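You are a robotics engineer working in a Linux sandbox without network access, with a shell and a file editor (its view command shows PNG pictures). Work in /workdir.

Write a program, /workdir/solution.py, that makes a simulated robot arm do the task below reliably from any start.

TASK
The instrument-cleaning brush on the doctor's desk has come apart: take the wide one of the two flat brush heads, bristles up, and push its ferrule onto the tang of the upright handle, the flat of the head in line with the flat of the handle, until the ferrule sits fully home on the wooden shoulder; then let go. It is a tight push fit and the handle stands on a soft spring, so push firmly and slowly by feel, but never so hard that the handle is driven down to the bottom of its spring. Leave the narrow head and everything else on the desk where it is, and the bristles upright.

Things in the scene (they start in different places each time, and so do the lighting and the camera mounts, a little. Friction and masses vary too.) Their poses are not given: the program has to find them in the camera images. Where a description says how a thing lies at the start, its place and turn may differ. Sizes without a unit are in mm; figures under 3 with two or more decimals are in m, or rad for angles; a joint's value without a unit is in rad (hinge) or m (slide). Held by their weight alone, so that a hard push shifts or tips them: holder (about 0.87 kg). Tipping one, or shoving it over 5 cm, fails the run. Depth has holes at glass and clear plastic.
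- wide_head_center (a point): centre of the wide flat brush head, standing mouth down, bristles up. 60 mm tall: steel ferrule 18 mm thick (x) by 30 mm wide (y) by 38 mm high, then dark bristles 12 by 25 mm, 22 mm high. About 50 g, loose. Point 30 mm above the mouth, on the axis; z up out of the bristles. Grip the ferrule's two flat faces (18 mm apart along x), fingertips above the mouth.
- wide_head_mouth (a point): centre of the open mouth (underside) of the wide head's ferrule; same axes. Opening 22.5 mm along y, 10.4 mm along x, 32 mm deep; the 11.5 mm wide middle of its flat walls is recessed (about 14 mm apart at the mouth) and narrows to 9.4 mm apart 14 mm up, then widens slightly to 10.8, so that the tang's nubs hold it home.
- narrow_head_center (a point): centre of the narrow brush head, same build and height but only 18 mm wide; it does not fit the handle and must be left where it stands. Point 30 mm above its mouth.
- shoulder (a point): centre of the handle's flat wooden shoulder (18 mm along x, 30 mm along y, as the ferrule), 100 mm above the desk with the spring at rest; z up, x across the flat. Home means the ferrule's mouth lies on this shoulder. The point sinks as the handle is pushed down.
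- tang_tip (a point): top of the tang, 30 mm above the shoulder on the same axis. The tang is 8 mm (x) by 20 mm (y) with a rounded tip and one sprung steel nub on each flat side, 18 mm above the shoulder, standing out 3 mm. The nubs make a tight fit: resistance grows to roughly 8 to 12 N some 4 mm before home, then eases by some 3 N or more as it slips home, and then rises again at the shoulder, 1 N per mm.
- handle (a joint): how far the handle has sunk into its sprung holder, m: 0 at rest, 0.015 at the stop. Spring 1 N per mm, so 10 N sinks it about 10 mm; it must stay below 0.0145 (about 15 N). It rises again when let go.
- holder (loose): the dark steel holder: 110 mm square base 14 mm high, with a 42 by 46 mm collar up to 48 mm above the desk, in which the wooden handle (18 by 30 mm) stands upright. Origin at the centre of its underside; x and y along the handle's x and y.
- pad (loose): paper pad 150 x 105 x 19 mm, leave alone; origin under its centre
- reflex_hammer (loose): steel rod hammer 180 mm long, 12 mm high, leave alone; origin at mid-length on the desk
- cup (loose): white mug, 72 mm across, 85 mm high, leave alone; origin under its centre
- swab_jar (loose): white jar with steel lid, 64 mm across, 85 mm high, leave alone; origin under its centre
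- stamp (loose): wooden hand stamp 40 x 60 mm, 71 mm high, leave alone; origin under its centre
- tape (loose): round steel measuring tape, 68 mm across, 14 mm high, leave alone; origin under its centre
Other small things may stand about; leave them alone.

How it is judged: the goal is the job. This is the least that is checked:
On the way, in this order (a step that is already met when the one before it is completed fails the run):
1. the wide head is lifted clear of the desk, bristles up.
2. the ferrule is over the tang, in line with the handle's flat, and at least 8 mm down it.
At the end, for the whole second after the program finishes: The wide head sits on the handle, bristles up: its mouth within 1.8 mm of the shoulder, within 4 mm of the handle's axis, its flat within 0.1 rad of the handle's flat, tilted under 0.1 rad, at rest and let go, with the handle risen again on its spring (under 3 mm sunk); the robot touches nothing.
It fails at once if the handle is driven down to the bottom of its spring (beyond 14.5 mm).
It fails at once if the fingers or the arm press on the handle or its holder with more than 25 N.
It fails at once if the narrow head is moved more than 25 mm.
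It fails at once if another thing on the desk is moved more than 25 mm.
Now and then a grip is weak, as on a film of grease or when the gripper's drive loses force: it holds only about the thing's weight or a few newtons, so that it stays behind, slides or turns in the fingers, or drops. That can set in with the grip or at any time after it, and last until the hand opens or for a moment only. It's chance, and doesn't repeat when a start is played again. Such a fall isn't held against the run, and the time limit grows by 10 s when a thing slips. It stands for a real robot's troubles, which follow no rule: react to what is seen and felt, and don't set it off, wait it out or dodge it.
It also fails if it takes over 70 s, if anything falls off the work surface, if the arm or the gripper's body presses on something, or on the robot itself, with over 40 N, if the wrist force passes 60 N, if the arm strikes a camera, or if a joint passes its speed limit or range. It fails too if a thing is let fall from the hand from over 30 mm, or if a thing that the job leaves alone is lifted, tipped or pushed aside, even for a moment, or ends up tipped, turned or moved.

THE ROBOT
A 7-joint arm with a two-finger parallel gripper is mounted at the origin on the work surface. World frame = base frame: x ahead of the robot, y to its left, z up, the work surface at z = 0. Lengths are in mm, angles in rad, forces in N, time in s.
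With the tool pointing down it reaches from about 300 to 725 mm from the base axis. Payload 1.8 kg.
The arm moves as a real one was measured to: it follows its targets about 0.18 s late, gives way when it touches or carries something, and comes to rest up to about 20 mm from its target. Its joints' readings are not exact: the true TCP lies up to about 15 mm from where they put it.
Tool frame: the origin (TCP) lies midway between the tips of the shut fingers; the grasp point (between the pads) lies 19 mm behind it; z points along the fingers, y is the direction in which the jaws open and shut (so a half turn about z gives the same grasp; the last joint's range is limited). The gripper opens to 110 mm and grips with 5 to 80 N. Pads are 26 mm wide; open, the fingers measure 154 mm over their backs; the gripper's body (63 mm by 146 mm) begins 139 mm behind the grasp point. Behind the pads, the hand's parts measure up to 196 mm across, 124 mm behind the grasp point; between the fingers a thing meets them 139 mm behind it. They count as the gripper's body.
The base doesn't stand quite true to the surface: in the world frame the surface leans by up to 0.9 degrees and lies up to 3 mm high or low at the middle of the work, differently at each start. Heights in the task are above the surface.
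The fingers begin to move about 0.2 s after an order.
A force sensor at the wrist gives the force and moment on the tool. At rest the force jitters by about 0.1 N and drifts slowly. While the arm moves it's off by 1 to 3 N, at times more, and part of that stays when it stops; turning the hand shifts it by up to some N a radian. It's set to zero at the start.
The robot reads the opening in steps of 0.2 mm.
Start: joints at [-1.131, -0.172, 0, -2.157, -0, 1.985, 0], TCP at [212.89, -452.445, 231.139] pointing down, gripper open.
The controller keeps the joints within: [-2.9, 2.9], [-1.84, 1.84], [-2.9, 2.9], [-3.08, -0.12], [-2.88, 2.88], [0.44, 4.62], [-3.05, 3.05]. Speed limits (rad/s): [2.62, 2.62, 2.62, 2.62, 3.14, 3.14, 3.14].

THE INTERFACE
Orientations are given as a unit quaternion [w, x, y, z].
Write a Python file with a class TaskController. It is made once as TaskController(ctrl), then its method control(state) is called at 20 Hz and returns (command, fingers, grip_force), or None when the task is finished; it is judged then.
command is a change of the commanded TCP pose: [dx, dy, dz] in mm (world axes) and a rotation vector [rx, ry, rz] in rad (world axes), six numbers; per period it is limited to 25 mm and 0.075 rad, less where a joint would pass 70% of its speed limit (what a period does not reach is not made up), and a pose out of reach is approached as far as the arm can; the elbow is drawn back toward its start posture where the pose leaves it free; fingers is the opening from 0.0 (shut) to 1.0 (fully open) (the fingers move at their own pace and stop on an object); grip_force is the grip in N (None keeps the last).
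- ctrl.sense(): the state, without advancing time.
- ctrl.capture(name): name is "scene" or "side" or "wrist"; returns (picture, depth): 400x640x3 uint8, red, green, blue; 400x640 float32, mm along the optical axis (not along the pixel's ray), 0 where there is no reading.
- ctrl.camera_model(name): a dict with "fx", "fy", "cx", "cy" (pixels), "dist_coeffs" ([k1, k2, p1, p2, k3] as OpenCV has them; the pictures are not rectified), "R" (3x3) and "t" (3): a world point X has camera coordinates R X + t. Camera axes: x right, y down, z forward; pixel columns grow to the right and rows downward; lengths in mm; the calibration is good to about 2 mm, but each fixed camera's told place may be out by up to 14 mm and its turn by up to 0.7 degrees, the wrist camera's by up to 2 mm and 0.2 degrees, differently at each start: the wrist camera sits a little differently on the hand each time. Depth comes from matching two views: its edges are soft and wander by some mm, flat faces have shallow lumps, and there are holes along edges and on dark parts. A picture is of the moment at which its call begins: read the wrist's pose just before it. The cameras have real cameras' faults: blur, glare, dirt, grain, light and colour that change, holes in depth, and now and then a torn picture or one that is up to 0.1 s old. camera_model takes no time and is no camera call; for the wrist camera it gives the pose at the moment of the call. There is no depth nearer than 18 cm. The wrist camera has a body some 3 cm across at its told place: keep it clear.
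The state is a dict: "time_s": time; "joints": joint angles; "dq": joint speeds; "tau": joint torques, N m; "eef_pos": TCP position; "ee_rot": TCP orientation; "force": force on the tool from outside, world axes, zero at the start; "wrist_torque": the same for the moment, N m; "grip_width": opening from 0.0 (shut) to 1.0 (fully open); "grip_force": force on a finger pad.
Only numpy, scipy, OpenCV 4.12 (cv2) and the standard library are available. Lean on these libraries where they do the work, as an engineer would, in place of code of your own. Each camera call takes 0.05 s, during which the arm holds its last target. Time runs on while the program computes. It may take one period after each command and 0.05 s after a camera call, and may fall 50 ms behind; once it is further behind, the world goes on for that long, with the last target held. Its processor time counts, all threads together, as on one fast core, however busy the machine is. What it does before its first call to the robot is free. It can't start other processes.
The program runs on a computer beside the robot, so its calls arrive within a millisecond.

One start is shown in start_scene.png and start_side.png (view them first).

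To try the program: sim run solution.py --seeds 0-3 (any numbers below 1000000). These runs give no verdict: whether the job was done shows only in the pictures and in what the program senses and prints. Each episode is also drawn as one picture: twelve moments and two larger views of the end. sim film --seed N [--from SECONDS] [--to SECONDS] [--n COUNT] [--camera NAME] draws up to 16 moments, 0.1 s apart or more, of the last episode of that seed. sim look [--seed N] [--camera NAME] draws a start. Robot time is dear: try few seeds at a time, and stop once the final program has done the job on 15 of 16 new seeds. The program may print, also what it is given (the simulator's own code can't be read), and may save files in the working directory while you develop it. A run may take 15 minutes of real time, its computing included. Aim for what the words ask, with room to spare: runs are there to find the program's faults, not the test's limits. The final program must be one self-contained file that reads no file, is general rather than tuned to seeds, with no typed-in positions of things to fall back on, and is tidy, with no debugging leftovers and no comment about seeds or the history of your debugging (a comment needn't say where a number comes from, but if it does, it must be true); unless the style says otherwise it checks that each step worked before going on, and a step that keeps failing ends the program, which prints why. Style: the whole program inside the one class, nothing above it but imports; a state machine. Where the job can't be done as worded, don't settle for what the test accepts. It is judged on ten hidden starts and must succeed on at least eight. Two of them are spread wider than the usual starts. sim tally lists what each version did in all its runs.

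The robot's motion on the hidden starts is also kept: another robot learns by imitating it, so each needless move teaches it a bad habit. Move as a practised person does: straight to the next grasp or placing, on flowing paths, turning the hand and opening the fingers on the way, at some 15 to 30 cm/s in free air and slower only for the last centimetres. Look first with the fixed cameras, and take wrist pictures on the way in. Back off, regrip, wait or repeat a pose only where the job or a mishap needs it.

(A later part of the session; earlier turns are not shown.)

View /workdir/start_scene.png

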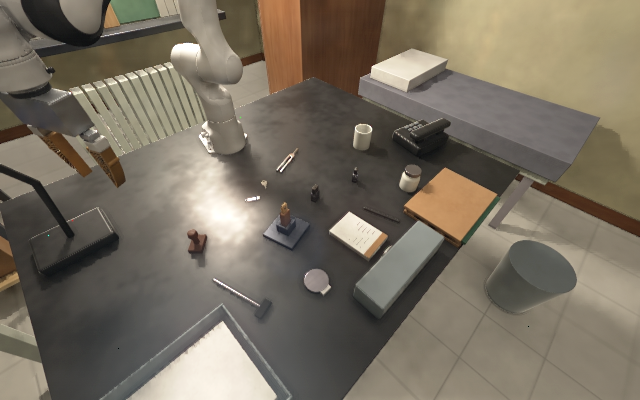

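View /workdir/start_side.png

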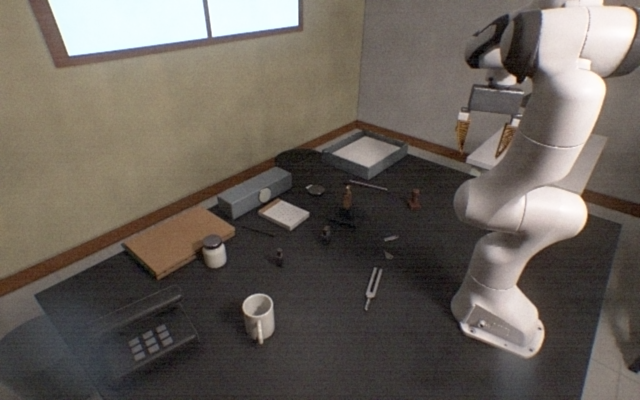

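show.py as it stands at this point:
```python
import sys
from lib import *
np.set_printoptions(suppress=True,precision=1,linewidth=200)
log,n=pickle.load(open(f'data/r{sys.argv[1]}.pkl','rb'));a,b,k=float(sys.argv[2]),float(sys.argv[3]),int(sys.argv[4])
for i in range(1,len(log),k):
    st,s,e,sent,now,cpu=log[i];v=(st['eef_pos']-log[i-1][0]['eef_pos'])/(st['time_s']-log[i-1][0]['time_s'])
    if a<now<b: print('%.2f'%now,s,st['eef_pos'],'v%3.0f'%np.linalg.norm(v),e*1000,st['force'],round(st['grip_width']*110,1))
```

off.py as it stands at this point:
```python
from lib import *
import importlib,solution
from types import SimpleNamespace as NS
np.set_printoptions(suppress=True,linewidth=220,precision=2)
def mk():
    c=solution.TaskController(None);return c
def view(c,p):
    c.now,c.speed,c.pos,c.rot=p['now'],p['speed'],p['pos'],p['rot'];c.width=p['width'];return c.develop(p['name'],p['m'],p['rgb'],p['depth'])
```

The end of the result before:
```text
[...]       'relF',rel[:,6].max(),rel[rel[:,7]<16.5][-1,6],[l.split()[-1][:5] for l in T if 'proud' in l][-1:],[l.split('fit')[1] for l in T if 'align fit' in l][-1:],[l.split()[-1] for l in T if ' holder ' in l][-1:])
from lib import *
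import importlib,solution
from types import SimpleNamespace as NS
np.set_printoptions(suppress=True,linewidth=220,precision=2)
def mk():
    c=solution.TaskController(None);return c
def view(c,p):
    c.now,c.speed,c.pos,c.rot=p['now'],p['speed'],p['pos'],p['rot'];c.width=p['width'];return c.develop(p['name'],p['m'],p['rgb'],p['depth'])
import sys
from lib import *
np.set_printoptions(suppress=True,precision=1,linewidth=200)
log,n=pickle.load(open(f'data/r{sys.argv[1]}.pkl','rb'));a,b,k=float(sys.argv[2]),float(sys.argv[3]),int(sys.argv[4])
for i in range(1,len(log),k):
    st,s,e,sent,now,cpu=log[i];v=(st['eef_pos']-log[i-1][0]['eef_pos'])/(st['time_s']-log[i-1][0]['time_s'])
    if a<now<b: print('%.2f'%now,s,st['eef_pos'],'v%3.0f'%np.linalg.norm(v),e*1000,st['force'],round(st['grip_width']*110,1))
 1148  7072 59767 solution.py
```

```bash
cd /workdir && sed -n '1015,$p' solution.py; cat lib.py sheet.py; sim tally | tail -30
```

```bash
cd /workdir && python3 show.py 9428 0 9 2; head -60 data/r9428.txt; sim look --seed 23 --camera scene
```

```text
                ahead, behind = np.median(top.heights[along > 12]), np.median(top.heights[along < -12])
                thick, across = (18, 30) if top.size[1] > 22 else (30, 18)
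                flat = abs(max(ahead, behind) - thick) < 1.5 and 1 < abs(ahead - behind) < 4.5 and top.size[0] > 52
                yaw = self.nearest(top.yaw + np.pi * (ahead > behind), 0, 2 * np.pi)    # toward the thinner bristles
                self.note("fallen", flat, top.pos.round(1), top.size, ahead, behind, yaw)
                return SimpleNamespace(standing=False, flat=flat, pos=top.pos + np.percentile(along, [2, 98]).mean() * axis,
                                       up=view.up, yaw=yaw, across=across, whole=top.whole,
                                       top=thick if flat else top.height)
        return None

    def surroundings(self, view, head):
        """(x, y, height) of what stands around a fallen head: close by from the wrist, further off from the survey."""
        mask = self.select(view, head.pos, 150, 6, 140) & (view.depth - view.near < 10)
        feet = self.feet(view, mask)
        x, y, _ = np.abs((feet - head.pos) @ self.axes(head.up, head.yaw)).T
        close = np.c_[feet[:, :2], view.height[mask]][(x > 36) | (y > head.across / 2 + 5)]
        further = self.around_spot()
        return np.vstack([self.thin_out(close, 5), further[np.linalg.norm(further[:, :2] - head.pos[:2], axis=1) > 90]])

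    def see_holder(self, view):
        """Fixes the handle's axis by the holder's square base, and at first sight tells its flat from its edge."""
        holder = self.holder
        if holder.yaw is not None:
            if fit := self.fit_base(view, holder.pos, holder.yaw):
                self.remember(holder, view, *fit)
            return
        handle = self.feet(view, self.select(view, holder.pos, 55, 65, 106))
        if len(handle) < 60:
            return
        for yaw in (0, np.pi / 6, np.pi / 3):
            if fit := self.fit_base(view, np.median(handle, axis=0), yaw):
                x, y, _ = np.abs((handle - fit[0]) @ self.axes(view.up, fit[1])).T
                along, across = np.sum((abs(x - 14) < 2.5) & (y < 10)), np.sum((abs(y - 14) < 2.5) & (x < 10))
                self.note("flat", along, across)
                if max(along, across) > 3 * min(along, across) + 12:
                    self.remember(holder, view, fit[0], fit[1] + np.pi / 2 * (across > along))
                return

    def fit_base(self, view, pos, yaw):
        """Fits the base's outline to the step in height around it. Returns (position, yaw) or None."""
        normals = np.repeat([[1.0, 0, 0], [0, 1, 0], [-1, 0, 0], [0, -1, 0]], 48, axis=0)
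        tangents = np.cross([0, 0, 1], normals)
        rim = 55 * normals + np.tile(np.linspace(-50, 50, 48), 4)[:, None] * tangents
        image = np.clip(view.height, 0, 14) / 14
        pos = pos - view.up * (pos @ view.up - view.level)
        for reach in (20, 12, 6, 4):
            rot = self.axes(view.up, yaw)
            rim[:, 2] = np.where(normals @ ((view.eye - pos) @ rot) > 55, 7, 14)    # mid-way up a side that is in view
            points = rim @ rot.T + pos
            if np.any((points - view.eye) @ view.rot[2] < 100):
                return None
            pixels = self.project(view, points)
            gradient = self.project(view, points[:, None] + rot.T[:2]) - pixels[:, None]
            along = np.einsum("ni,nij->nj", tangents[:, :2], gradient)
            outward = along[:, ::-1] * [-1, 1] / np.linalg.norm(along, axis=1)[:, None]
            gain = np.einsum("nij,nj->ni", gradient, outward)
            sign = np.sign(np.sum(gain * normals[:, :2], axis=1))[:, None]
            grid = pixels[:, None] + (sign * outward)[:, None] * np.arange(-reach, reach + 0.1, 0.5)[:, None]
            steps = cv2.remap(image, grid.astype(np.float32), None, cv2.INTER_LINEAR, borderValue=np.nan)
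            nearest = cv2.remap(view.near, pixels[None].astype(np.float32), None, cv2.INTER_NEAREST)[0]
            good = (nearest > (points - view.eye) @ view.rot[2] - 15) & (steps[:, 0] > 0.7) & (steps[:, -1] < 0.3)
            if (good @ np.abs(normals[:, :2])).min() < 14:
                return None
            offsets = (np.nan_to_num(steps, nan=0.5).sum(1) / 2 - reach + 0.25)[good]
            gain *= sign
            J = np.c_[gain, rim[:, 0] * gain[:, 1] - rim[:, 1] * gain[:, 0]][good]
            weight = np.ones(len(offsets))
            for _ in range(4):
                fix = np.linalg.solve((J.T * weight) @ J + np.diag([0.05, 0.05, 50]), (J.T * weight) @ offsets)
                weight = 1 / (1 + ((offsets - J @ fix) / (0.5 + reach / 4)) ** 2)
            pos, yaw = pos + rot[:, :2] @ fix[:2], yaw + fix[2]
        self.dbg = (good.sum(), weight.mean(), [np.mean((offsets - J @ fix)[np.flatnonzero(good) // 48 == k]) if np.any(np.flatnonzero(good) // 48 == k) else np.nan for k in range(4)])
        return (pos, yaw) if weight.mean() > 0.7 and good.sum() > 55 else None

    def see_held(self, view):
        """Measures how the head sits in the fingers, by fitting its side outline to the depth between them."""
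        held = self.held
        if view is None:
            return
        pos, rot = view.hand
        self.see_fingers(view)
        held.pos[1] = np.median(self.finger_middle[-9:] or [0.0])
        window = np.s_[120:380, 260:330]
        points = (view.points[window][view.height[window] > 3] - pos) @ rot
        points = points[(abs(points[:, 1] - held.pos[1]) < 3.5) & (abs(points[:, 0]) < 50) & (abs(points[:, 2] - 10) < 60)][::3, ::2]

        def local(pose):
            c, s = np.cos(pose[2]), np.sin(pose[2])
            return ((points - pose[:2]) @ [[c, s], [-s, c]]).T

        def distance(pose):
            x, z = local(pose)
            return np.minimum(np.maximum(abs(x) - 15, abs(z - 19) - 19), np.maximum(abs(x) - 12.5, abs(z - 45) - 15))

        def fit(start):
            pose = least_squares(distance, start, loss="cauchy", f_scale=0.6, x_scale=[1, 1, 0.03], max_nfev=12, ftol=1e-3).x
            (x, z), on = local(pose), abs(distance(pose)) < 1.2
            top, side = np.sum(on & (z > 58) & (abs(x) < 11)), np.sum(on & (z < 56) & (z > 2))
            self.note("fit", pose.round(2), top, side, len(points))
            return pose if top > 35 and side > 15 and on.mean() > 0.6 else None

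        found = None
        if len(points) > 60:
            found = fit(np.r_[held.pos[::2], held.pitch])
            summit = np.median(points[points[:, 1] > np.percentile(points[:, 1], 50)], axis=0)
            for pitch in (0, 0.4, -0.4, 0.8, -0.8):
                if found is None:
                    found = fit(np.r_[summit - self.HEAD_HEIGHT * np.array([np.sin(pitch), np.cos(pitch)]), pitch])
        if found is None:
            held.unseen += 1
            self.next_picture = min(self.next_picture, self.now + 0.09)
            return
        held.unseen = 0
        if held.fixes and np.any(abs(found - np.median(held.fixes, axis=0)) > [2.5, 2.0, 0.07]):
            held.fixes = []
        held.fixes.append(found)
        held.pos[0], held.pos[2], held.pitch = np.mean(held.fixes[-8:], axis=0)

    def see_fingers(self, view):
        """Measures where the camera sees the middle between the amber fingers, which is the head's mid-plane."""
        across = np.arange(-16, 16.1, 0.25)
        grid = np.stack(np.broadcast_arrays(13.0, across, np.arange(8.0, 26)[:, None]), axis=-1)
        pixels = self.project(view, grid @ view.hand[1].T + view.hand[0]).astype(np.float32)
        colour = cv2.remap(view.rgb, pixels, None, cv2.INTER_LINEAR).mean(0)
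        amber = (colour[:, 0] - colour[:, 2]) / (colour.sum(1) + 15)
        gap, edges = np.median(amber[abs(across) < 4]), []
        for side in (across < 0, across > 0):
            rise = np.median(amber[side & (abs(across) > 11)]) - gap
            if rise < 0.06:
                return
            edges.append(0.25 * np.sum(np.clip(2 - 3 * (amber[side] - gap) / rise, 0, 1)))
        self.note("fingers", np.round(edges, 2))
        if abs(sum(edges) - self.width) < 4:
            self.finger_middle.append((edges[1] - edges[0]) / 2)
import cv2,numpy as np,pickle
from scipy.spatial.transform import Rotation as Rot
_c={}
def rays(m):
    k=m['fx']
    if k not in _c:
        v,u=np.mgrid[:400,:640]
        K=np.array([[m['fx'],0,m['cx']],[0,m['fy'],m['cy']],[0,0,1]])
        xy=cv2.undistortPoints(np.stack([u,v],-1).reshape(-1,1,2).astype('f4'),K,m['dist_coeffs']).reshape(400,640,2)
        _c[k]=np.dstack([xy,np.ones((400,640))])
    return _c[k]
def cloud(m,D): return (rays(m)*D[...,None]-m['t'])@m['R']
def plane(P,D):
    Q=P[::4,::4][D[::4,::4]>0]; r=np.hypot(Q[:,0],Q[:,1])
    Q=Q[(r>200)&(r<800)&(Q[:,0]>100)&(abs(Q[:,2])<60)]
    A=np.c_[Q[:,:2],np.ones(len(Q))]
    c=np.array([0,0,np.median(Q[:,2])])
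    for t in (15,10,6,4,3):
        k=abs(Q[:,2]-A@c)<t; c=np.linalg.lstsq(A[k],Q[k,2],rcond=None)[0]
    return c
def rot(q): return Rot.from_quat(np.r_[q[1:],q[0]]).as_matrix()
DH=[(0,333,0),(0,0,-np.pi/2),(0,316,np.pi/2),(82.5,0,np.pi/2),(-82.5,384,-np.pi/2),(0,0,np.pi/2),(88,0,np.pi/2)]
def fk(q):
    T=np.eye(4);Z=[];O=[]
    for (a,d,al),t in zip(DH,q):
        c,s,ca,sa=np.cos(t),np.sin(t),np.cos(al),np.sin(al)
        T=T@np.array([[c,-s,0,a],[s*ca,c*ca,-sa,-sa*d],[s*sa,c*sa,ca,ca*d],[0,0,0,1]]);Z.append(T[:3,2]);O.append(T[:3,3])
    return T,np.array(Z),np.array(O)
def jac(q,p):
    T,Z,O=fk(q); return np.vstack([np.cross(Z,p-O).T,Z.T])
def load(tag):
    log,n=pickle.load(open(f'data/r{tag}.pkl','rb'));return log,[pickle.load(open(f'data/p{tag}/{i}.pkl','rb')) for i in range(n)]
import sys
from lib import *
log,P=load(sys.argv[1]);idx=eval(sys.argv[2]);mode=sys.argv[3] if len(sys.argv)>3 else 'full';r=[]
for i in idx:
    p=P[i];D=p['depth'];X=cloud(p['m'],D);c=plane(X,D);H=X[...,2]-X[...,:2]@c[:2]-c[2]
    z=cv2.applyColorMap(np.clip((H+10)*1.2,0,255).astype('u1'),cv2.COLORMAP_TURBO);z[D==0]=0;im=p['rgb'][...,::-1]
    if mode=='full': I=cv2.resize(np.hstack([im,z]),None,fx=.75,fy=.75)
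    else: I=cv2.resize(np.hstack([im[150:320,245:345],z[150:320,245:345]]),None,fx=3.2,fy=3.2,interpolation=cv2.INTER_CUBIC)
    cv2.putText(I,'%d %s %.2f'%(i,p['state'],p['now']),(3,14),0,.5,(0,255,255));r.append(I)
n=2 if mode=='full' else 3
while len(r)%n:r.append(r[0]*0)
cv2.imwrite(sys.argv[4] if len(sys.argv)>4 else 'm.png',np.vstack([np.hstack(r[i:i+n]) for i in range(0,len(r),n)]))
version 1, probe0.py: 2 runs, on seeds 0-1; peak wrist force 0 N, highest fall 0 mm, largest shift of a thing to be left alone 0 mm
version 2, probe1.py: 1 runs, on seeds 1; peak wrist force 2 N, highest fall 0 mm, largest shift of a thing to be left alone 0 mm
version 3, dev.py: 1 runs, on seeds 1; peak wrist force 11 N, highest fall 0 mm, largest shift of a thing to be left alone 0 mm
version 4, dev.py: 2 runs, on seeds 2-3; peak wrist force 12 N, highest fall 0 mm, largest shift of a thing to be left alone 0 mm
version 5, dev.py: 4 runs, on seeds 2-5; peak wrist force 63 N, highest fall 0 mm, largest shift of a thing to be left alone 125 mm
version 6, dev.py: 4 runs, on seeds 4-7; peak wrist force 10 N, highest fall 0 mm, largest shift of a thing to be left alone 0 mm
version 7, dev.py: 5 runs, on seeds 8-12; peak wrist force 11 N, highest fall 121 mm, largest shift of a thing to be left alone 0 mm
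version 8, dev.py: 4 runs, on seeds 8,13-15; peak wrist force 18 N, highest fall 123 mm, largest shift of a thing to be left alone 0 mm
version 9, dev.py: 8 runs, on seeds 13-14,20-25; peak wrist force 25 N, highest fall 87 mm, largest shift of a thing to be left alone 11 mm
The program as it stands hasn't run.
```

```text
0.20 reach [ 212.3 -451.3  230.1] v  0 [ 0.   0.  -0.  -1.8 -0.8  0. ] [-0.1  0.  -0. ] 110.0
0.30 reach [ 212.3 -451.3  230.1] v  1 [ 0.6  1.  -0.  -1.8 -0.9  1. ] [ 0.1 -0.2  0.2] 110.0
0.40 reach [ 213.1 -449.4  230. ] v 32 [ 2.3  3.3  0.1 -1.5 -0.9  2.5] [-0.6 -0.8  0.3] 110.0
0.55 reach [ 221.7 -435.   229.5] v136 [ 2.9  4.3  0.6 -1.2 -0.4  0.1] [-0.2 -2.   1. ] 110.0
0.65 reach [ 232.7 -418.   230.1] v214 [ 2.   4.  -0.  -0.4 -0.   1.3] [-1.9 -0.8  0. ] 110.0
0.80 reach [ 246.1 -396.6  231.1] v265 [ 0.3  2.7 -1.4  2.7  1.8 -1.3] [-0.4 -0.8 -0.1] 110.0
0.90 reach [ 269.3 -359.2  232.2] v288 [-1.5  0.6 -2.1  5.6  3.4 -3.1] [1.4 1.1 0.1] 110.0
1.00 reach [ 281.9 -336.3  232.9] v258 [-0.2  0.8 -2.8  7.1  2.3 -2.3] [-0.6  0.2  0.2] 110.0
1.15 reach [ 302.6 -301.7  232.9] v274 [-0.2  1.  -2.8  3.8  4.4 -2.5] [ 0.2 -0.4  0.4] 110.0
1.25 reach [ 316.8 -279.3  232.3] v260 [-0.5  1.8 -2.2  5.4  3.4 -1.7] [ 0.4 -0.1  1.3] 110.0
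1.40 reach [ 330.1 -255.9  231.9] v274 [-0.2  1.1 -1.9  3.6  2.  -2.2] [0.1 0.9 0.6] 110.0
1.50 reach [ 352.  -220.1  232.3] v268 [-1.1  0.5 -2.2  4.9  3.6 -2.4] [1.2 0.6 0.2] 110.0
1.60 reach [ 364.5 -198.4  232.2] v250 [ 0.3  2.  -2.1  6.9  2.6 -1.4] [ 0.2 -1.2  1.6] 110.0
1.75 reach [ 383.5 -163.2  231.5] v270 [ 2.1  1.5 -1.3  6.8  2.4 -1.6] [ 0.3  0.1 -0.1] 110.0
1.90 reach [ 397.1 -141.6  232.7] v251 [ 2.8  4.6 -3.1 11.4  3.4  0.6] [-0.5 -1.  -0.5] 110.0
2.00 reach [ 419.  -106.1  232.9] v284 [ 4.5  7.4 -2.8 10.3  1.4  1.8] [-1.2 -0.6 -0.4] 110.0
2.10 reach [435.1 -80.1 231.8] v327 [ 7.9 13.4 -2.1 10.4  0.3  5.3] [-1.6 -3.5 -0.3] 110.0
2.25 reach [470.1 -24.6 229.4] v462 [ 8.4 15.3 -6.6  3.3  8.   6.7] [1.7 2.6 0.8] 110.0
2.40 reach [489.    9.3 224.2] v345 [ 21.5  33.9 -17.1  25.9  -3.4  -0.9] [-0.7  0.7  1.4] 110.0
2.50 reach [518.7  54.4 208. ] v396 [ 29.4  48.4 -25.2  29.9  -2.2  -4.2] [0.4 2.6 0.2] 110.0
2.65 reach [546.9  94.1 186.4] v341 [ 42.6  75.1 -38.1  12.3  -0.6  -7.8] [ 0.4  0.7 -0.3] 110.0
2.80 reach [564.1 118.2 171.3] v331 [ 48.5  89.1 -44.8  10.1  -2.3 -11.3] [ 0.5 -0.9  0.9] 110.0
2.90 reach [591.3 163.  148.8] v387 [ 44.6  80.  -42.3   3.6   2.5 -15. ] [ 0.6  0.3 -0.9] 84.1
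3.00 reach [607.6 192.3 134.3] v372 [ 36.7  62.3 -34.3   1.2   5.  -13.9] [-1.2 -1.2 -0.4] 51.3
3.15 reach [636.8 243.1 112. ] v429 [ 12.7  14.9 -13.5   6.8   7.4  -2.9] [-0.9  1.2  0.2] 44.3
3.25 descend [650.8 273.5  94.6] v338 [  0.8 -16.8   4.2  -2.8   0.9  22.8] [0.5 5.  0.1] 44.0
3.35 search [656.6 274.3  87.6] v107 [ -1.4   5.1   2.6  -1.6  -5.5 -38.5] [-1.3  3.3  0.5] 44.0
3.45 search [663.5 260.2  94.6] v164 [ -8.4  19.1  -4.3   1.9   1.8 -89.1] [ 0.2 -2.4  0.6] 44.0
3.55 search [665.3 261.7  95.5] v 74 [-10.1  17.7  -5.2   0.9   3.7 -50. ] [ 1.3 -4.1  1.3] 44.0
3.65 search [659.1 282.9  88.6] v263 [-3.9 -3.5  1.7  1.5  1.  14.7] [ -3.8 -12.6  30.4] 44.0
3.75 search [660.8 290.8  96.6] v125 [ -5.7 -11.4  -6.3  13.6  17.1  13.6] [-1.2  2.6  3.3] 44.0
3.85 search [656.8 295.3  93.7] v 72 [ -1.6 -16.   -3.4  -9.3  -1.1  18.4] [-0.7  1.9  2.1] 44.0
3.95 search [656.6 291.5  88.8] v 10 [ -1.4 -12.2   1.5 -17.9 -13.5  24.1] [-6.5  0.7 12.5] 44.0
4.05 search [659.  291.2  90.9] v 33 [ -3.8 -11.8  -0.7 -13.9  -4.5  19.8] [-0.2  0.2  2.5] 44.0
4.25 reach [660.  291.4  89.8] v 11 [ -4.6 -11.8   0.6  -5.2   1.2  17.4] [-2.3  0.2  5.2] 44.0
4.35 reach [659.8 290.8  89.4] v  5 [ -4.6 -11.7   0.9 -11.2  -2.3  19.8] [-2.2  1.4  6.6] 44.0
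4.45 reach [660.9 289.2  89.6] v 24 [ -5.2 -11.2   0.7 -12.2  -2.3  14.2] [-2.7  1.5  6.7] 44.0
4.60 reach [662.4 285.6  90.2] v 27 [ -4.9 -11.7   0.1  -7.3  -0.4   7.2] [-2.3  2.5  7.1] 44.0
4.70 reach [664.  282.4  90.7] v 41 [ -4.7 -12.6  -0.4  -6.5   1.5  10.9] [-2.   2.4  6.9] 44.0
4.85 reach [665.9 277.4  91. ] v 57 [ -4.5 -12.6  -0.9  -4.4   3.3  -4. ] [-2.   2.3  7.5] 44.0
4.95 reach [668.2 268.2  91.2] v 63 [ -4.2 -11.4  -1.   -3.1   2.5   3.7] [-2.1  0.8  8.1] 44.0
5.05 descend [670.2 262.1  91.1] v 64 [-4.8 -9.1 -0.9 -0.1  3.8 12.4] [-1.2  1.   8. ] 44.0
5.20 descend [672.6 253.3  90.2] v 62 [-5.8 -3.6 -0.4  3.1  2.1 11.7] [-0.7  0.2  6.4] 44.0
5.35 descend [674.5 248.7  89.2] v 44 [-8.1  0.9 -3.2  5.2  5.6 11.9] [-1.  -2.2  9.7] 44.0
5.45 search [676.1 247.6  88.5] v  6 [-0.3  0.1  3.1  5.5  9.8  9.3] [-1.4 -2.9 14.9] 44.0
5.55 search [677.3 246.   89.2] v 33 [-1.4  1.6  2.5  7.7 10.4  7.3] [-1.3 -1.3  6.4] 44.0
5.65 search [676.5 246.2  90.3] v 14 [-0.6  1.5  1.4  4.1 -6.6  5.6] [-0.7  0.4  0.5] 44.0
5.75 search [678.2 248.2  88.2] v 38 [-2.4 -0.5  3.5 -0.1 -6.8  2.4] [-0.5  0.6  0.3] 44.0
5.85 search [678.2 249.5  85.1] v 32 [-2.3 -1.8  6.5  1.1 -3.6  1.1] [-0.4  0.6 -0.4] 44.0
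5.95 search [676.9 250.8  84.3] v 16 [-1.  -3.2  7.4 -0.6 -6.5  0.5] [-1.4  0.8  0.1] 44.0
6.05 search [677.  250.2  84.5] v 15 [-1.2 -2.6  7.1 -0.9 -7.  -0.5] [-0.9  0.4  0.2] 44.0
6.15 search [677.9 248.7  85.1] v 16 [-2.  -1.1  6.5  0.4 -5.4  0.7] [-0.4 -0.   0.3] 44.0
6.35 descend [678.2 250.1  86.4] v 11 [-2.3 -2.4  5.3 -1.2 -3.3  0.2] [-0.2  0.3 -0.2] 44.0
6.50 descend [677.5 250.5  87.4] v 17 [-4.7 -2.3  8.4 -1.7 -1.9 -1.5] [-0.4  1.  -0.3] 44.0
6.60 descend [672.3 250.9  96.1] v 91 [-4.6 -2.3  6.2 -4.6 -1.  -5.7] [-0.8 -0.5 -0.1] 44.0
6.75 descend [668.7 251.  101.4] v 25 [-1.5 -2.5 -4.9  0.9  4.4 -0.5] [-0.6  0.5  2. ] 44.0
6.90 descend [666.9 251.1  91.3] v127 [ 0.9 -2.6 -0.3  1.   0.  -4.7] [-0.9  1.4  1.3] 44.0
7.00 descend [668.  248.1  65.5] v177 [-0.1 -0.2  6.   0.6 -2.8 -1. ] [-0.6  0.1 -0.3] 44.0
7.15 search [669.4 247.1  47.3] v107 [ 0.   0.   3.   1.3 -3.4  1.1] [-1.7 -5.3  9. ] 44.0
7.25 search [670.4 245.3  44.2] v 31 [-1.   1.8  6.1  4.2 -1.1 -0.4] [-0.8 -2.3  2.9] 44.0
7.35 search [670.4 244.6  46. ] v 30 [-1.   2.5  5.8  3.1 -1.6  2.9] [-0.7 -1.  -1. ] 44.0
7.45 search [670.9 247.1  51.8] v 72 [-1.5 -0.   5.6 -0.8 -0.6  2.3] [-0.2  0.7 -1.2] 44.0
7.55 search [671.3 248.7  61.3] v104 [-1.9 -1.6  6.  -0.5 -0.8  1.1] [-0.   0.7 -1. ] 44.0
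7.65 search [671.5 248.9  73.8] v131 [-2.1 -1.9  4.4 -0.7 -0.5  1.8] [ 0.9  0.7 -0.5] 44.0
7.75 search [671.8 248.3  86.2] v116 [-2.4 -1.2 -0.  -2.3  2.7  1.5] [-0.2  0.4  0.2] 44.0
7.85 search [671.5 247.6  92.9] v 49 [-2.1 -0.5 -3.4 -1.6  4.6  1.5] [-1.  -0.   1.1] 44.0
8.05 descend [670.2 247.6  91.8] v 38 [ 2.2  0.1  3.2  2.6 -5.7  0.3] [-0.2  0.8  0.6] 44.0
8.15 descend [666.  246.1  83.7] v 21 [ 3.3  1.1  6.8  4.  -9.5 -1. ] [-0.9  0.1 -1.2] 44.0
8.30 descend [669.9 249.   92.7] v 90 [-2.5 -0.5  6.3 -1.4  0.9 -4.3] [-0.8  1.  -0.3] 44.0
8.45 descend [669.5 251.3 102.9] v 96 [-1.7 -2.8 -5.2 -2.1  6.  -6.8] [-0.6  0.6  1.5] 44.0
8.55 descend [666.  250.5  99. ] v102 [ 1.  -1.7 -6.2  1.4  2.6 -5.4] [-1.5  0.6  1.4] 44.0
8.70 descend [666.4 248.2  74.9] v172 [ 1.1  0.1  2.6  1.2  0.4 -2.5] [-0.7  0.1 -0.9] 44.0
8.85 descend [667.2 247.2  59.9] v138 [ 0.9  0.4  5.6  1.3 -3.5  0.9] [-0.7 -0.7 -1.3] 44.0
8.95 search [667.9 246.6  47.7] v 47 [-0.7  1.   5.   2.2 -2.2 -2.2] [-1.7 -3.7  6.2] 44.0
1.10 reach flat 2 456
1.10 reach holder 273 [ 552.8 -221.6    3.6] [0.0034 0.0317 0.9995] 1.112
1.40 reach holder 285 [ 555.  -222.5    6.4] [-0.0003  0.0323  0.9995] 1.107
1.70 reach holder 269 [ 557.7 -222.5    9.2] [-0.0045  0.0328  0.9995] 1.093
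1.70 reach top [15.7 11.4] 59.868507
1.70 reach head 269 [543.7  75.   -0.7] [-0.0045  0.0328  0.9995] 1.332
1.90 reach holder 274 [ 559.5 -222.1   10.8] [-0.0073  0.0327  0.9994] 1.118
1.90 reach top [13.3  9.9] 59.812523
1.90 reach head 274 [545.7  73.8   1. ] [-0.0073  0.0327  0.9994] 1.319
2.20 reach holder 474 [ 562.4 -221.6   13.2] [-0.0121  0.0322  0.9994] 1.112
2.20 reach top [14.3  9.5] 59.752724
2.20 reach head 474 [548.8  73.5   3.5] [-0.0121  0.0322  0.9994] 1.52
2.40 reach holder 369 [ 565.7 -221.5   14.8] [-0.0167  0.0311  0.9994] 1.11
2.60 reach holder 333 [ 567.8 -220.    15.4] [-0.0208  0.0293  0.9994] 1.108
2.60 reach top [24.5 13.6] 59.929413
2.60 reach head 333 [666.2 240.9   3.9] [-0.0208  0.0293  0.9994] -2.787
2.80 reach top [24.2 13.8] 60.100117
2.80 reach head 381 [667.2 242.1   4.9] [-0.0238  0.0276  0.9993] -2.724
3.10 reach top [23.5 12.6] 60.426132
3.10 reach head 435 [669.1 245.    6.2] [-0.0279  0.0247  0.9993] -2.755
4.15 search top [23.9 11.6] 60.403526
4.15 search head 17 [670.  246.4   7.4] [-0.0302  0.025   0.9992] -2.823
4.25 reach top [24.4 11.4] 60.40616
4.25 reach head 12 [670.3 246.8   7.4] [-0.0303  0.0243  0.9992] -2.891
4.55 reach top [24.4 12.1] 60.433346
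4.55 reach head 27 [670.  246.3   7.4] [-0.03    0.025   0.9992] -2.838
5.15 descend top [24.5 12.1] 60.57941
5.15 descend head 63 [669.7 246.6   7. ] [-0.0295  0.0263  0.9992] -2.839
5.35 descend top [25.1 11.4] 60.54885
5.35 descend head 16 [669.6 246.6   6.7] [-0.0283  0.0263  0.9993] -2.821
6.25 search top [25.  11.9] 60.50785
6.25 search head 12 [669.8 246.1   7.1] [-0.0292  0.027   0.9992] -2.792
6.30 descend top [25.  11.7] 60.466507
6.30 descend head 12 [669.8 246.1   7.2] [-0.0289  0.0269  0.9992] -2.736
6.50 descend top [25.5 11.7] 60.555878
6.50 descend head 55 [669.8 246.3   7.3] [-0.0291  0.0268  0.9992] -2.779
6.70 descend top [24.  11.6] 60.560173
6.70 descend head 30 [669.4 245.8   7.1] [-0.0287  0.0269  0.9992] -2.787
6.90 descend top [24.3 11.4] 60.546295
6.90 descend head 177 [669.8 246.2   7.3] [-0.0285  0.0267  0.9992] -2.812
7.10 descend top [25.4 11.5] 60.616306
7.10 descend head 109 [669.3 247.4   7.6] [-0.0284  0.0259  0.9993] -2.806
8.00 search top [24.7 11.4] 60.48387
8.00 search head 65 [669.4 246.3   7.4] [-0.0283  0.0267  0.9992] -2.819
8.05 descend top [24.7 11.6] 60.44132
8.05 descend head 53 [669.1 246.    7.5] [-0.0284  0.0268  0.9992] -2.777
8.25 descend top [25.1 11.9] 60.41768
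8.25 descend head 96 [669.2 246.4   7.7] [-0.0288  0.0266  0.9992] -2.801
8.45 descend top [24.9 11.3] 60.526863
8.45 descend head 27 [669.9 245.9   7.4] [-0.0284  0.027   0.9992] -2.815
8.65 descend top [25.3 11.4] 60.58851
8.65 descend head 176 [669.7 246.2   7.6] [-0.0284  0.0266  0.9992] -2.799
8.85 descend top [25.2 11.8] 60.55214
8.85 descend head 102 [669.  247.4   7.7] [-0.0284  0.0258  0.9993] -2.802
9.75 search top [25.4 11.6] 60.57006
9.75 search head 51 [669.4 246.1   7.6] [-0.0279  0.0268  0.9992] -2.786
9.80 descend top [24.2 12. ] 60.518215
9.80 descend head 43 [669.6 246.3   7.7] [-0.0285  0.0266  0.9992] -2.763
10.00 descend top [25.  11.6] 60.476627
10.00 descend head 86 [669.6 246.4   7.8] [-0.0287  0.0266  0.9992] -2.809
picture: /workdir/pics/look_8.png
```

View /workdir/pics/look_8.png

```bash
cd /workdir && cat > v8.py <<'E'
from off import *
import glob,sys
for tag in sys.argv[1:]:
    log,P=load(tag);c=mk()
    print(tag)
    for p in P[:2]:
        v=view(c,p)
        for t in c.things(v):
            if 42<t.top<70 and t.size<70 or tag=='9428': print('  ',p['name'],t.foot.round(0),'top %.0f size %.0f crown %.0f area %.0f'%(t.top,t.size,t.crown,t.area))
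E
python3 v8.py 9428; python3 sheet.py 9428 '[0,1,9,10,11,12,14,20]'
```

View /workdir/m.png

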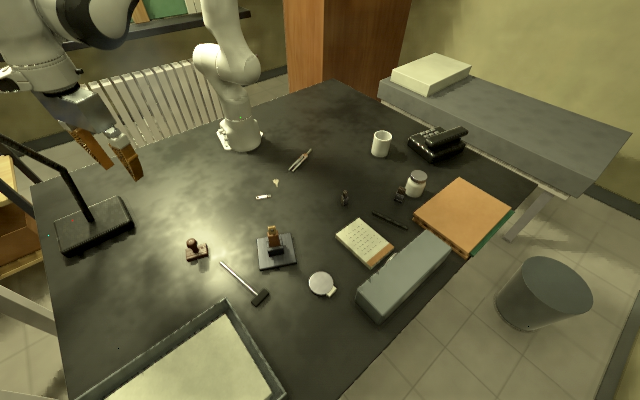

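```text
9428
   scene [ 173. -596.    0.] top 44 size 167 crown 167 area 7308
   scene [354. 472.  -3.] top 56 size 37 crown 16 area 175
   scene [ 412. -389.    1.] top 68 size 30 crown 30 area 1046
   scene [420. 422.  -2.] top 79 size 71 crown 74 area 5383
   scene [584. 555.  -2.] top 103 size 135 crown 84 area 12285
   scene [ 553. -199.    1.] top 126 size 43 crown 17 area 2896
   scene [542.  97.  -0.] top 57 size 26 crown 15 area 559
   scene [ 616. -478.    3.] top 60 size 170 crown 192 area 15172
   scene [664. 330.  -0.] top 89 size 105 crown 53 area 5556
   scene [767. 277.   1.] top 40 size 151 crown 151 area 7052
   scene [829.  -3.   2.] top 75 size 265 crown 256 area 9602
   side [414. 421.  -3.] top 80 size 76 crown 69 area 6102
   side [ 415. -382.    3.] top 66 size 36 crown 40 area 743
   side [563. 574.  -4.] top 103 size 140 crown 96 area 20343
   side [ 557. -201.    1.] top 120 size 58 crown 16 area 3162
   side [538.  96.  -1.] top 50 size 27 crown 19 area 453
   side [ 651. -425.    3.] top 53 size 172 crown 174 area 9685
   side [648. 340.  -3.] top 90 size 166 crown 50 area 11246
   side [646. 260.  -2.] top 55 size 45 crown 27 area 890
   side [818.  42.  -1.] top 75 size 268 crown 256 area 14730
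```

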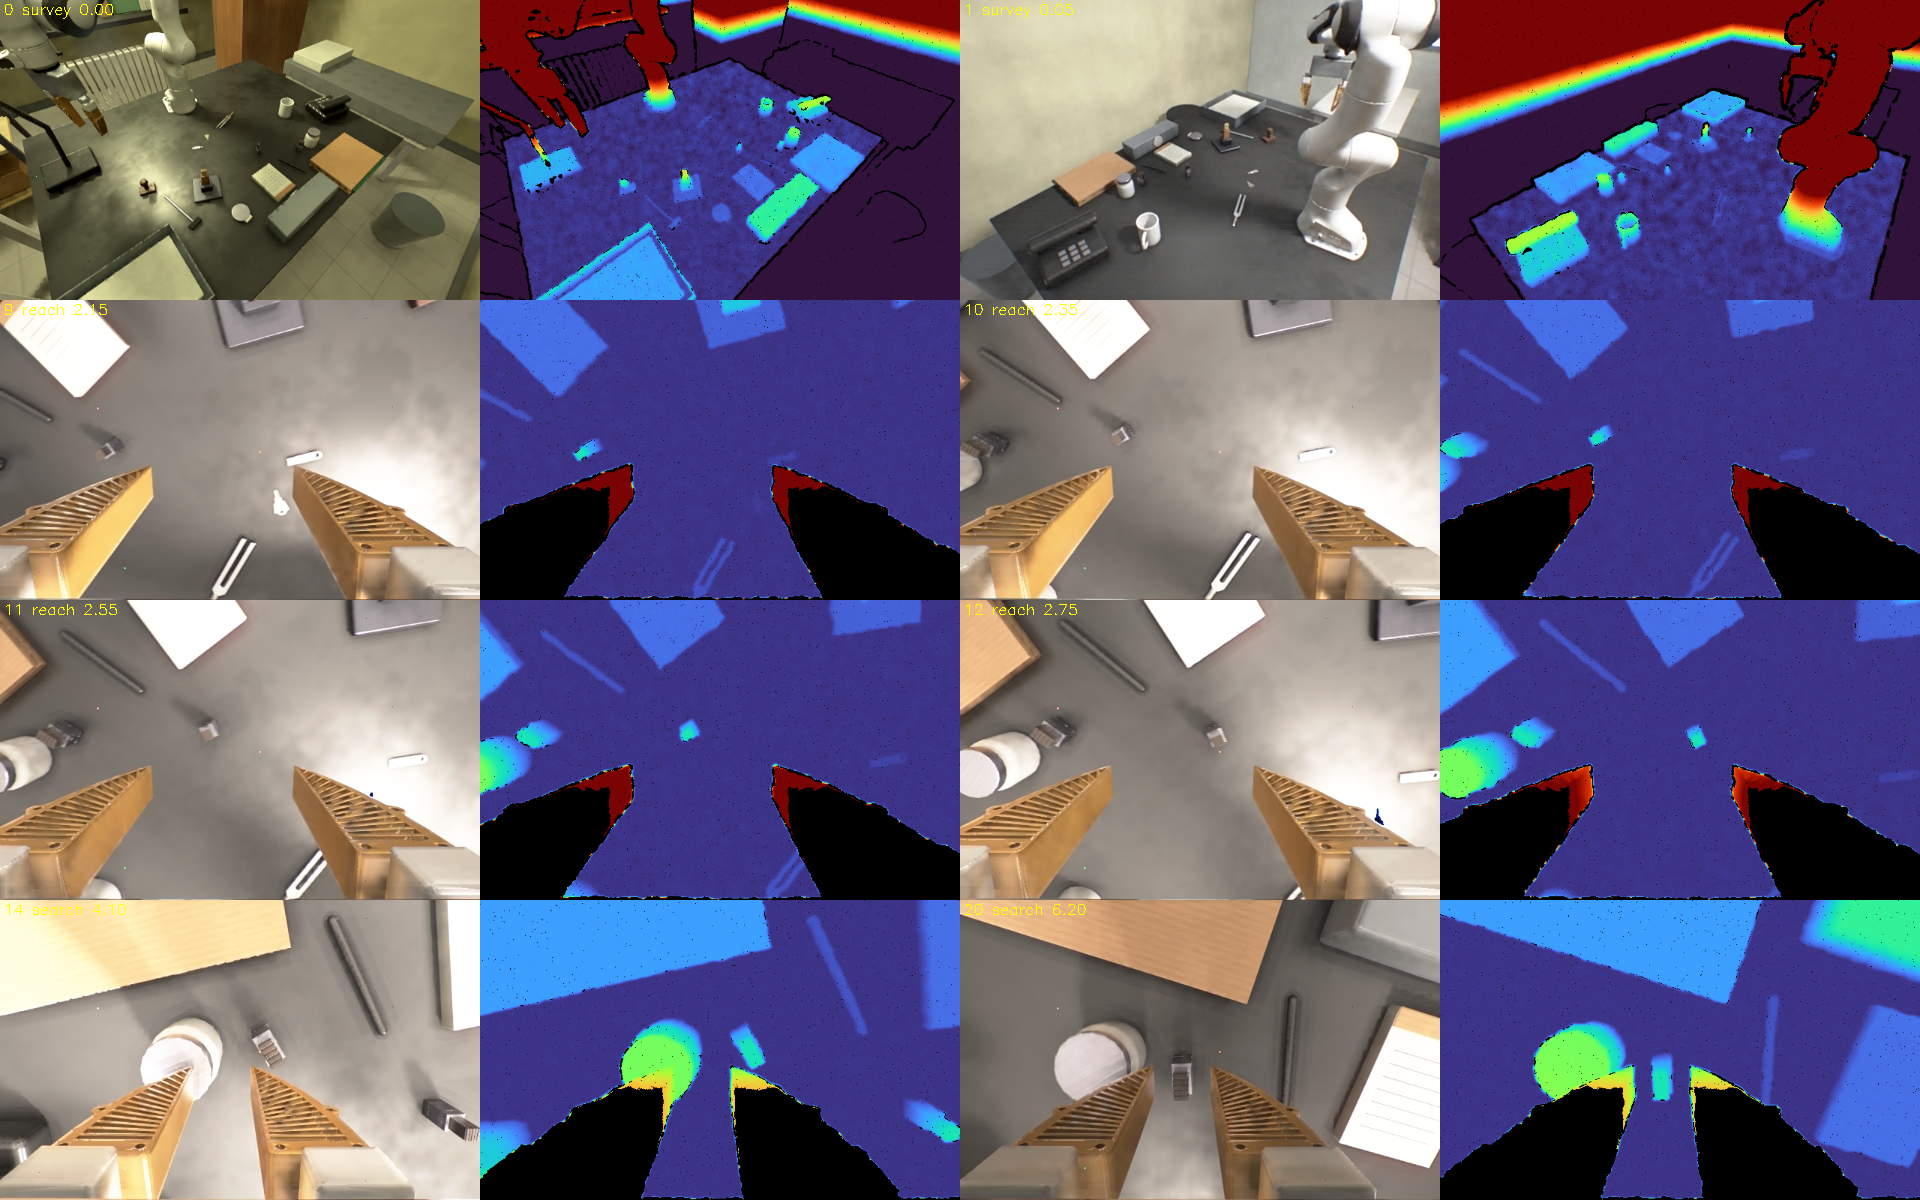

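```bash
cd /workdir && cat > v9.py <<'E'
from off import *
log,P=load('9428');c=mk()
p=P[20];v=view(c,p);pos,rot=v.hand
Y,Z=np.meshgrid(np.arange(-70,70,.25),np.arange(130,-20,-.25))
g=np.stack([0*Y+13,Y,Z],-1);px=c.project(v,g@rot.T+pos).astype('f4')
im=cv2.remap(v.rgb[...,::-1].copy(),px,None,cv2.INTER_LINEAR)
for y in range(-70,70,10): cv2.line(im,((y+70)*4,0),((y+70)*4,600),(255,0,0) if y else (0,0,255),1)
for z in range(-20,130,10): cv2.line(im,(0,(130-z)*4),(560,(130-z)*4),(255,0,0) if z else (0,0,255),1)
cv2.imwrite('m.png',cv2.resize(im,None,fx=1.6,fy=1.6));print(p['width'])
head=c.landmark([669.8,246.1,7.1]);c.see_head(v,head);A=c.axes(head.up,head.yaw)
for i in (12,13,14,20,23):
  v=view(c,P[i]);head=c.landmark([669.8,246.1,7.1]);c.see_head(v,head)
  if head.yaw is None: continue
  A=c.axes(head.up,c.nearest(head.yaw,0))
  hp=(v.points-v.hand[0])@v.hand[1]
  m=c.select(v,head.pos,110,25,100)&(v.depth-v.near<10)
  q=(c.feet(v,m)-head.pos)@A;h=v.height[m];k=(q[:,1]>14)&(abs(q[:,0])<16)
  print(i,P[i]['pos'],[(lo,np.sort(q[k&(h>lo)&(h<lo+10),1])[:30:10].round(1)) for lo in (30,50,60,70,80,90)])
E
python3 v9.py
```

View /workdir/m.png

```text
44.049773755656105
12 [564.07 118.19 171.29] [(30, array([15. , 48.2, 49.4])), (50, array([48.1, 49.4, 50.3])), (60, array([48.5, 52.9, 54.8])), (70, array([50.1, 52.5, 53.9])), (80, array([50.1, 52.7, 54.6])), (90, array([], dtype=float64))]
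13 [617.79 207.9  127.41] [(30, array([43.3, 45.4, 47.2])), (50, array([45.6, 46.8, 47.6])), (60, array([49.1, 50.9, 52.1])), (70, array([50.1, 51.2, 52.5])), (80, array([49.7, 51.8, 53. ])), (90, array([], dtype=float64))]
14 [659.93 290.46  89.26] [(30, array([], dtype=float64)), (50, array([43.7, 44.4, 45.2])), (60, array([45.7, 47.4, 48.9])), (70, array([17.5, 48.7, 51.9])), (80, array([14.1, 16.6, 47.9])), (90, array([14.2, 15.3, 16.2]))]
20 [678.23 248.74  85.44] [(30, array([36.4, 38.9])), (50, array([35.4, 37.6])), (60, array([36. , 39.6])), (70, array([93.])), (80, array([19. , 19.4, 19.7])), (90, array([18.8, 18.9, 18.9]))]
23 [670.84 251.   100.09] [(30, array([38.1])), (50, array([38.5, 39.7, 40.3])), (60, array([41.1, 42.7, 43.1])), (70, array([42.6, 43.4, 45.2])), (80, array([25.6, 43.2, 44. ])), (90, array([23.8, 24.5, 26.3]))]
```

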